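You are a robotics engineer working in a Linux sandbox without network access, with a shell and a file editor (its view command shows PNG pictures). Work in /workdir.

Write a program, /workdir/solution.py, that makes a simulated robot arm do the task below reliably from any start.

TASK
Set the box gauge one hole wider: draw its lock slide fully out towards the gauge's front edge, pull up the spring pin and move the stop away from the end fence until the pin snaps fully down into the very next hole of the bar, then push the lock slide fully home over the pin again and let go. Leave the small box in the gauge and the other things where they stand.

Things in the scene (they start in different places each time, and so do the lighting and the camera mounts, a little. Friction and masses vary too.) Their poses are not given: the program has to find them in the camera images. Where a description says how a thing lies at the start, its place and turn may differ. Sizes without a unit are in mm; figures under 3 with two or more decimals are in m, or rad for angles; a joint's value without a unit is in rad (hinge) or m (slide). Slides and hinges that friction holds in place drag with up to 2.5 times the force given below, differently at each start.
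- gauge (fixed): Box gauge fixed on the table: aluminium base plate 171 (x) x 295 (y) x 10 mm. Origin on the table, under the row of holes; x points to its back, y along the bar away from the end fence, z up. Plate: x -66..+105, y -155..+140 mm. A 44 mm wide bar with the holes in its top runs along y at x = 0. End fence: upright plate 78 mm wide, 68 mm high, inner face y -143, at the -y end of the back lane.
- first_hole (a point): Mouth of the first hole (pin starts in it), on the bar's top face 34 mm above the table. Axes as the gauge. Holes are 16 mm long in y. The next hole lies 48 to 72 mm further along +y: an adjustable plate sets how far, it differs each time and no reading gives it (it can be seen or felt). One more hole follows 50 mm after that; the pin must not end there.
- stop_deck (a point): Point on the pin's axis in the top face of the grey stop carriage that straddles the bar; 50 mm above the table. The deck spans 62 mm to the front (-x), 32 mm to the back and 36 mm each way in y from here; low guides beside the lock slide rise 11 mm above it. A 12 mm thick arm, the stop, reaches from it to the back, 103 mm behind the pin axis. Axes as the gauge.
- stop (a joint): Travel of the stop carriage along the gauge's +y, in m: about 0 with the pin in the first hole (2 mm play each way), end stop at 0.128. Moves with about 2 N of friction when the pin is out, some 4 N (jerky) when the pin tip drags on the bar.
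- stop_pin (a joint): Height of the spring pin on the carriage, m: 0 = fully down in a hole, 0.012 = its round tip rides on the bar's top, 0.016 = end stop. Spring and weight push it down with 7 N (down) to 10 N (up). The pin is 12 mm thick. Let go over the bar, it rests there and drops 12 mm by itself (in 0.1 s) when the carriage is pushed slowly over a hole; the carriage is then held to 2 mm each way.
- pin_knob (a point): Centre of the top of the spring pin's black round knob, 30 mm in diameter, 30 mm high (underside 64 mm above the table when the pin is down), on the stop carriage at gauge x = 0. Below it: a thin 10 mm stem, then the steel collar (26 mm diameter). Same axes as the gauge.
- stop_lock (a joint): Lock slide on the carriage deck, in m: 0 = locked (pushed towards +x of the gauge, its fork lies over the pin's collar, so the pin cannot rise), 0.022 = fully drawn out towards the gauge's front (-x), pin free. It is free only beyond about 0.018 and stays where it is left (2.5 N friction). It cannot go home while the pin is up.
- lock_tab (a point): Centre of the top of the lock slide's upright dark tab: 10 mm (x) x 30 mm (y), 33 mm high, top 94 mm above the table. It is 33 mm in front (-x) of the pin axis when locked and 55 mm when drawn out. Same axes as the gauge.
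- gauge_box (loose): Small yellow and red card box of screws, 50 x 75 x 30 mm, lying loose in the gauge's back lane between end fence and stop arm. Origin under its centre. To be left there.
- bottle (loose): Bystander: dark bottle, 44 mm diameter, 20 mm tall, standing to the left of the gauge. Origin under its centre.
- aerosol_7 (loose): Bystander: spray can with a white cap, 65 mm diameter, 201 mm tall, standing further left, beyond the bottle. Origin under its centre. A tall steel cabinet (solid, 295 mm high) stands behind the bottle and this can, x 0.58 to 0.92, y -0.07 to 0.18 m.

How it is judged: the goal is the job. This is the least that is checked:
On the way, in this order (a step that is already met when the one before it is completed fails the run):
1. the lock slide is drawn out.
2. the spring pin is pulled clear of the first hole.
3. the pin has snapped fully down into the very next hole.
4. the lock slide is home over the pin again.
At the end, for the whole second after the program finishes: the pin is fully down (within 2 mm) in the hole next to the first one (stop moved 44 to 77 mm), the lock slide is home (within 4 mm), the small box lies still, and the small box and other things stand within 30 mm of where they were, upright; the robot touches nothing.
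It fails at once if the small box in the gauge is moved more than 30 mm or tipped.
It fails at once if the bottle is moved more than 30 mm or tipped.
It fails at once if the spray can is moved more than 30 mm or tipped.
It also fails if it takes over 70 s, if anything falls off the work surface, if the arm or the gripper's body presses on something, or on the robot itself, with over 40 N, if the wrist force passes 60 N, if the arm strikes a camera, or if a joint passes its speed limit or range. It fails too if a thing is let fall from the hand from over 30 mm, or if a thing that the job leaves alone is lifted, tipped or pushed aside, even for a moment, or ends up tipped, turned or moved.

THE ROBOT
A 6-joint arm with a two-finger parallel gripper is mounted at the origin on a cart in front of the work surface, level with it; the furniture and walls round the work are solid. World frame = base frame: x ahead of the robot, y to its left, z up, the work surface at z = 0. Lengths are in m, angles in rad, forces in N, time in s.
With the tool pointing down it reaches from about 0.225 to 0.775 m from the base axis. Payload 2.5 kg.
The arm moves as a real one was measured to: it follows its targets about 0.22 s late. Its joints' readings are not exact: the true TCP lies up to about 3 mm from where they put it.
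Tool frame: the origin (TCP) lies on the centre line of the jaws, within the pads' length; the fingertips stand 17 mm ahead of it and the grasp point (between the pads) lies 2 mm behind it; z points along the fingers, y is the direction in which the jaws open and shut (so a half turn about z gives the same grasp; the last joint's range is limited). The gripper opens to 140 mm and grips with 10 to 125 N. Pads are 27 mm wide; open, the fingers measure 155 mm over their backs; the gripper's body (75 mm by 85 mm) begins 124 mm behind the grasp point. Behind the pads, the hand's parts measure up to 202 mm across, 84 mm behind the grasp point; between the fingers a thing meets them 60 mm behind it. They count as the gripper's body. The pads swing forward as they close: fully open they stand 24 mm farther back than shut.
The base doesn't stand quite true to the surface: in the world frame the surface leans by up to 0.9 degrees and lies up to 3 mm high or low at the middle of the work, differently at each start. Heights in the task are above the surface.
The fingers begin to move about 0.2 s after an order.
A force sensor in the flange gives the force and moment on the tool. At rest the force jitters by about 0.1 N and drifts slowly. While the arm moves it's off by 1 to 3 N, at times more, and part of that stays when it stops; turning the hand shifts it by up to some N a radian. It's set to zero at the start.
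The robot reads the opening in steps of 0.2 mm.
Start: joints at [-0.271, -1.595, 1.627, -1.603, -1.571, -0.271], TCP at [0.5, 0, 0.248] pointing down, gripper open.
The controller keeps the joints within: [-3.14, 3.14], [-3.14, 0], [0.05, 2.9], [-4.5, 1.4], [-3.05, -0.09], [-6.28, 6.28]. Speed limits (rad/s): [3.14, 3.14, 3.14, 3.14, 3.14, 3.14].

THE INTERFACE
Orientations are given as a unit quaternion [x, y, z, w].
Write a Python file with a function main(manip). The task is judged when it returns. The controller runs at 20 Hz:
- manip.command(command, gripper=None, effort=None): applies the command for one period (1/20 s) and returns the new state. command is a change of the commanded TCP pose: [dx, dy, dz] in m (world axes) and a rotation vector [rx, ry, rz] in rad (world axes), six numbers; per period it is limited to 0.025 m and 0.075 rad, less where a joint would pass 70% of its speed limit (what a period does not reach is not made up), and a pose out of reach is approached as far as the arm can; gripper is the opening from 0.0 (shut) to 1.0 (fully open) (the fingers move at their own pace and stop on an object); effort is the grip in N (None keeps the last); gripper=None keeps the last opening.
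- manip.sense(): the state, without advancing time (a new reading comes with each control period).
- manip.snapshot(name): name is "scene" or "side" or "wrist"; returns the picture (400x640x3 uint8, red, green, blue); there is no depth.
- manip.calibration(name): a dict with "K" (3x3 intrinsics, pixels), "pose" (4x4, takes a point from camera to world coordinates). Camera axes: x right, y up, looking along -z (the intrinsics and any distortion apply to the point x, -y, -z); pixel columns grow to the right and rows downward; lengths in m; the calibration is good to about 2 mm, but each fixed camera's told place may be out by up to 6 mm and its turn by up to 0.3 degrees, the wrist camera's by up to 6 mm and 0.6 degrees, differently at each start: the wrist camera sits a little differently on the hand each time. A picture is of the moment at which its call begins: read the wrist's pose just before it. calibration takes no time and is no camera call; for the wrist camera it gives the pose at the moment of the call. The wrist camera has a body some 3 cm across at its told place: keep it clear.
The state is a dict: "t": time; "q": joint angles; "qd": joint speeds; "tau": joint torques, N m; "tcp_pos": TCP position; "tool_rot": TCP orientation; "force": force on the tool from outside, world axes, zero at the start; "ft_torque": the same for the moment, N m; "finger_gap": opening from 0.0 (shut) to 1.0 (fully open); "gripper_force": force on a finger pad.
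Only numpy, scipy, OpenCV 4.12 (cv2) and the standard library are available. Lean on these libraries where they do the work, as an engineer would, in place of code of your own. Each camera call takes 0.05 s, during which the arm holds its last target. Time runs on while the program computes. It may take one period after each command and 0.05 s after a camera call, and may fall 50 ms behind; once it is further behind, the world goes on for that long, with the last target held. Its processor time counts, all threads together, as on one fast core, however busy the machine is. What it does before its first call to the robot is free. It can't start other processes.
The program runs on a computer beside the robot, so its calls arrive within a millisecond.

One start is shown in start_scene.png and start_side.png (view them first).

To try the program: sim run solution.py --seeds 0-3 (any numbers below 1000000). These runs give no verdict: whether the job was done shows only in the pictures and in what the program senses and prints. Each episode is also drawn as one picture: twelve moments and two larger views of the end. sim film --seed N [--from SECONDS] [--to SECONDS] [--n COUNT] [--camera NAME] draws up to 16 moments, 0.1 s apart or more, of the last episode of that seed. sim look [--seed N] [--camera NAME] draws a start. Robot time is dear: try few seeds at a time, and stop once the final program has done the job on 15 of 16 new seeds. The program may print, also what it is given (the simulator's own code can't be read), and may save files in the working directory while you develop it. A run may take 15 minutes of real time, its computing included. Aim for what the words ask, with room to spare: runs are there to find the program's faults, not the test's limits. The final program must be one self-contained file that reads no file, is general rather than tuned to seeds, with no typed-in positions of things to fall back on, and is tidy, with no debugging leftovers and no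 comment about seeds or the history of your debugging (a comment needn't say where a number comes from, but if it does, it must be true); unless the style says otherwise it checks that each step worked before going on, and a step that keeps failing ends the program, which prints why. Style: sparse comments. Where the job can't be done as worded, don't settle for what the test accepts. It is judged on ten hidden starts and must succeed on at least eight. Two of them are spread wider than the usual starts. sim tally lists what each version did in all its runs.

View /workdir/start_scene.png

View /workdir/start_side.png

```bash
cd /workdir; ls -la; sim --help; sim run --help; sim look --help; sim film --help; nproc; python3 -c "import cv2, scipy; print(cv2.__version__, scipy.__version__)"
```

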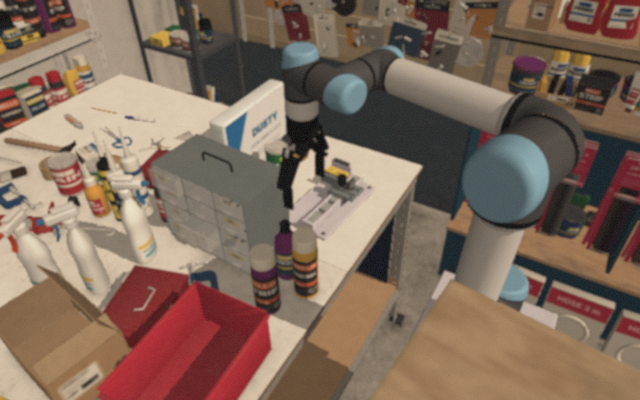

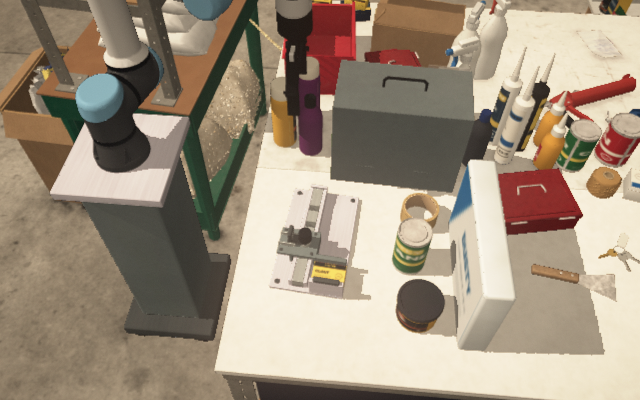

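```text
total 760
drwxr-xr-x  3 agent agent   4096 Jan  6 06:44 .
drwxr-xr-x 23 root  root    4096 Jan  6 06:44 ..
drwxr-xr-x  2 agent agent   4096 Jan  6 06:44 pics
-rw-r--r--  1 agent agent 411716 Jan  1  1970 start_scene.png
-rw-r--r--  1 agent agent 351462 Jan  1  1970 start_side.png
usage: sim [-h] {run,look,film,tally} ...

positional arguments:
  {run,look,film,tally}

options:
  -h, --help            show this help message and exit
usage: sim run [-h] [--seeds SEEDS] [--film] program

positional arguments:
  program

options:
  -h, --help     show this help message and exit
  --seeds SEEDS
  --film
usage: sim look [-h] [--seed SEED] [--camera CAMERA]

options:
  -h, --help       show this help message and exit
  --seed SEED
  --camera CAMERA
usage: sim film [-h] [--seed SEED] [--from START] [--to STOP] [--n N]
                [--camera CAMERA]

options:
  -h, --help       show this help message and exit
  --seed SEED
  --from START
  --to STOP
  --n N
  --camera CAMERA
4
4.12.0 1.16.1
```

```bash
cd /workdir; sim look --seed 0 --camera wrist; sim look --seed 1 --camera side; sim look --seed 2; ls pics; sim tally
```

```text
picture: /workdir/pics/look_1.png
picture: /workdir/pics/look_2.png
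picture: /workdir/pics/look_3.png
look_1.png
look_2.png
look_3.png
no runs yet
```

View /workdir/pics/look_1.png

View /workdir/pics/look_2.png

View /workdir/pics/look_3.png

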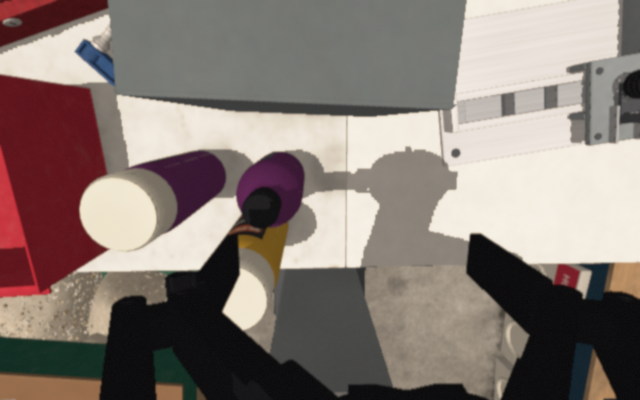

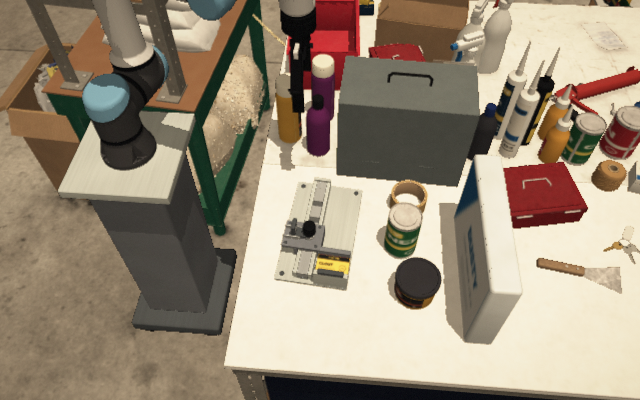

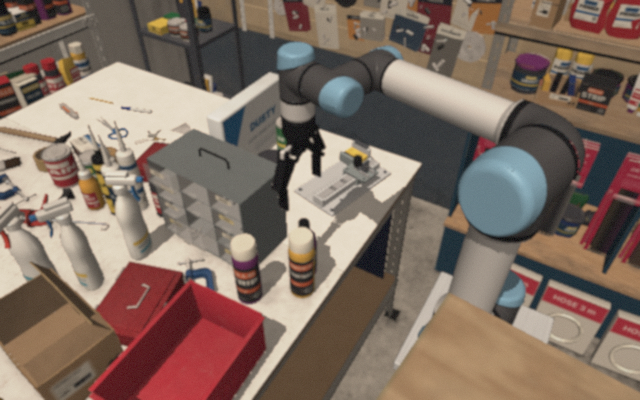

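```bash
cd /workdir; mkdir -p dev; cat > dev/p0.py <<'E'
import numpy as np, cv2, pickle, time, os
np.set_printoptions(precision=4, suppress=True, linewidth=150)
def main(manip):
    s=manip.sense(); print(s)
    for n in ("scene","side","wrist"):
        c=manip.calibration(n); print(n,c)
E
sim run dev/p0.py --seeds 0
```

```text
seed 0: ran (1.3 s)
  peaks (forces smoothed over 0.04 s; joint_speed as a share of its limit): {'wrist_N': 0.02, 'joint_speed': 0.0}
  printed:
    {'t': 0.0, 'q': array([-0.2713, -1.5945,  1.6272, -1.6035, -1.5708, -0.2713]), 'qd': array([ 0.0003, -0.0001, -0.0005, -0.0006,  0.0001, -0.0002]), 'tau': array([ -0.2171, -22.4265, -23.7117,  -2.6504,  -0.0177,   0.0032]), 'tcp_pos': array([0.5   , 0.    , 0.2482]), 'tool_rot': array([ 1., -0.,  0.,  0.]), 'force': array([0., 0., 0.]), 'ft_torque': array([-0.    , -0.0006,  0.0003]), 'gripper_force': 0.0, 'finger_gap': 0.9997499999999999}
    scene {'K': array([[491.0007,   0.    , 320.0316],
           [  0.    , 491.0007, 193.1613],
           [  0.    ,   0.    ,   1.    ]]), 'pose': array([[-0.8774,  0.3019, -0.3729, -0.0068],
           [-0.4792, -0.5884,  0.6513,  0.7653],
           [-0.0228,  0.7501,  0.6609,  1.0437],
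           [ 0.    ,  0.    ,  0.    ,  1.    ]])}
    side {'K': array([[543.9695,   0.    , 318.7437],
           [  0.    , 543.9695, 199.2296],
           [  0.    ,   0.    ,   1.    ]]), 'pose': array([[ 0.9986, -0.0296,  0.0443,  0.6085],
           [ 0.0509,  0.774 , -0.6311, -1.0045],
           [-0.0156,  0.6325,  0.7744,  1.0987],
           [ 0.    ,  0.    ,  0.    ,  1.    ]])}
    wrist {'K': array([[343.6724,   0.    , 315.4994],
           [  0.    , 343.6724, 201.7262],
           [  0.    ,   0.    ,   1.    ]]), 'pose': array([[ 0.0009,  0.9741,  0.2263,  0.5768],
           [-1.    ,  0.0009,  0.    ,  0.0218],
           [-0.0002, -0.2263,  0.9741,  0.4543],
           [ 0.    ,  0.    ,  0.    ,  1.    ]])}
1 run
```

```bash
cd /workdir; cat > dev/p1.py <<'E'
import numpy as np, cv2, pickle, time, os, glob
from scipy.spatial.transform import Rotation as R
np.set_printoptions(precision=4, suppress=True, linewidth=150)
def main(manip):
    s=manip.sense(); cmd=s['tcp_pos'].copy()
    k=len(glob.glob('/workdir/dev/d1_*.pkl'))
    out=[]
    def snap(n):
        c=manip.calibration(n); st=manip.sense(); im=manip.snapshot(n); out.append((n,c,st,im))
        cv2.imwrite(f'/workdir/dev/d1_{k}_{len(out)-1}.png',im[...,::-1])
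    def go(p,T,g=None):
        nonlocal cmd
        n=int(T*20); a=cmd.copy()
        for i in range(1,n+1):
            u=i/n; u=u*u*(3-2*u); t=a+(np.array(p)-a)*u
            manip.command(np.r_[t-cmd,0,0,0],gripper=g); cmd=t
        for i in range(12): s=manip.command(np.zeros(6))
        print(s['t'],s['tcp_pos']-cmd,s['force'],s['finger_gap'])
    snap('side'); snap('scene'); snap('wrist')
    go([0.48,-0.25,0.248],1.5); snap('wrist')
    go([0.48,-0.27,0.15],1.0); snap('wrist')
    go([0.44,-0.27,0.15],0.8,0.4); snap('wrist'); snap('side')
    pickle.dump(out,open(f'/workdir/dev/d1_{k}.pkl','wb'))
E
sim run dev/p1.py --seeds 0; ls dev
```

```text
seed 0: ran (6.75 s)
  peaks (forces smoothed over 0.04 s; joint_speed as a share of its limit): {'wrist_N': 0.68, 'joint_speed': 0.14}
  printed:
    2.25 [ 0.      0.0001 -0.    ] [-0.2984  1.04   -0.8606] 0.9997499999999999
    3.9 [-0.      0.      0.0001] [-0.3245 -0.0953 -0.3433] 0.9997499999999999
    5.35 [0.0001 0.     0.    ] [0.018  0.2397 0.1778] 0.3996785714285714
seed 0 drawn, picture: /workdir/pics/film_2_0.png
1 run
d1_0.pkl
d1_0_0.png
d1_0_1.png
d1_0_2.png
d1_0_3.png
d1_0_4.png
d1_0_5.png
d1_0_6.png
p0.py
p1.py
```

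```bash
cd /workdir/dev; python3 -c "
import cv2
for i in (3,4,5): cv2.imwrite(f'v{i}.png',cv2.resize(cv2.imread(f'd1_0_{i}.png'),None,fx=2,fy=2,interpolation=cv2.INTER_CUBIC))
cv2.imwrite('v0.png',cv2.resize(cv2.imread('d1_0_0.png')[150:330,230:430],None,fx=5,fy=5,interpolation=cv2.INTER_CUBIC))
"
```

View /workdir/dev/v3.png

View /workdir/dev/v4.png

View /workdir/dev/v5.png

View /workdir/dev/v0.png

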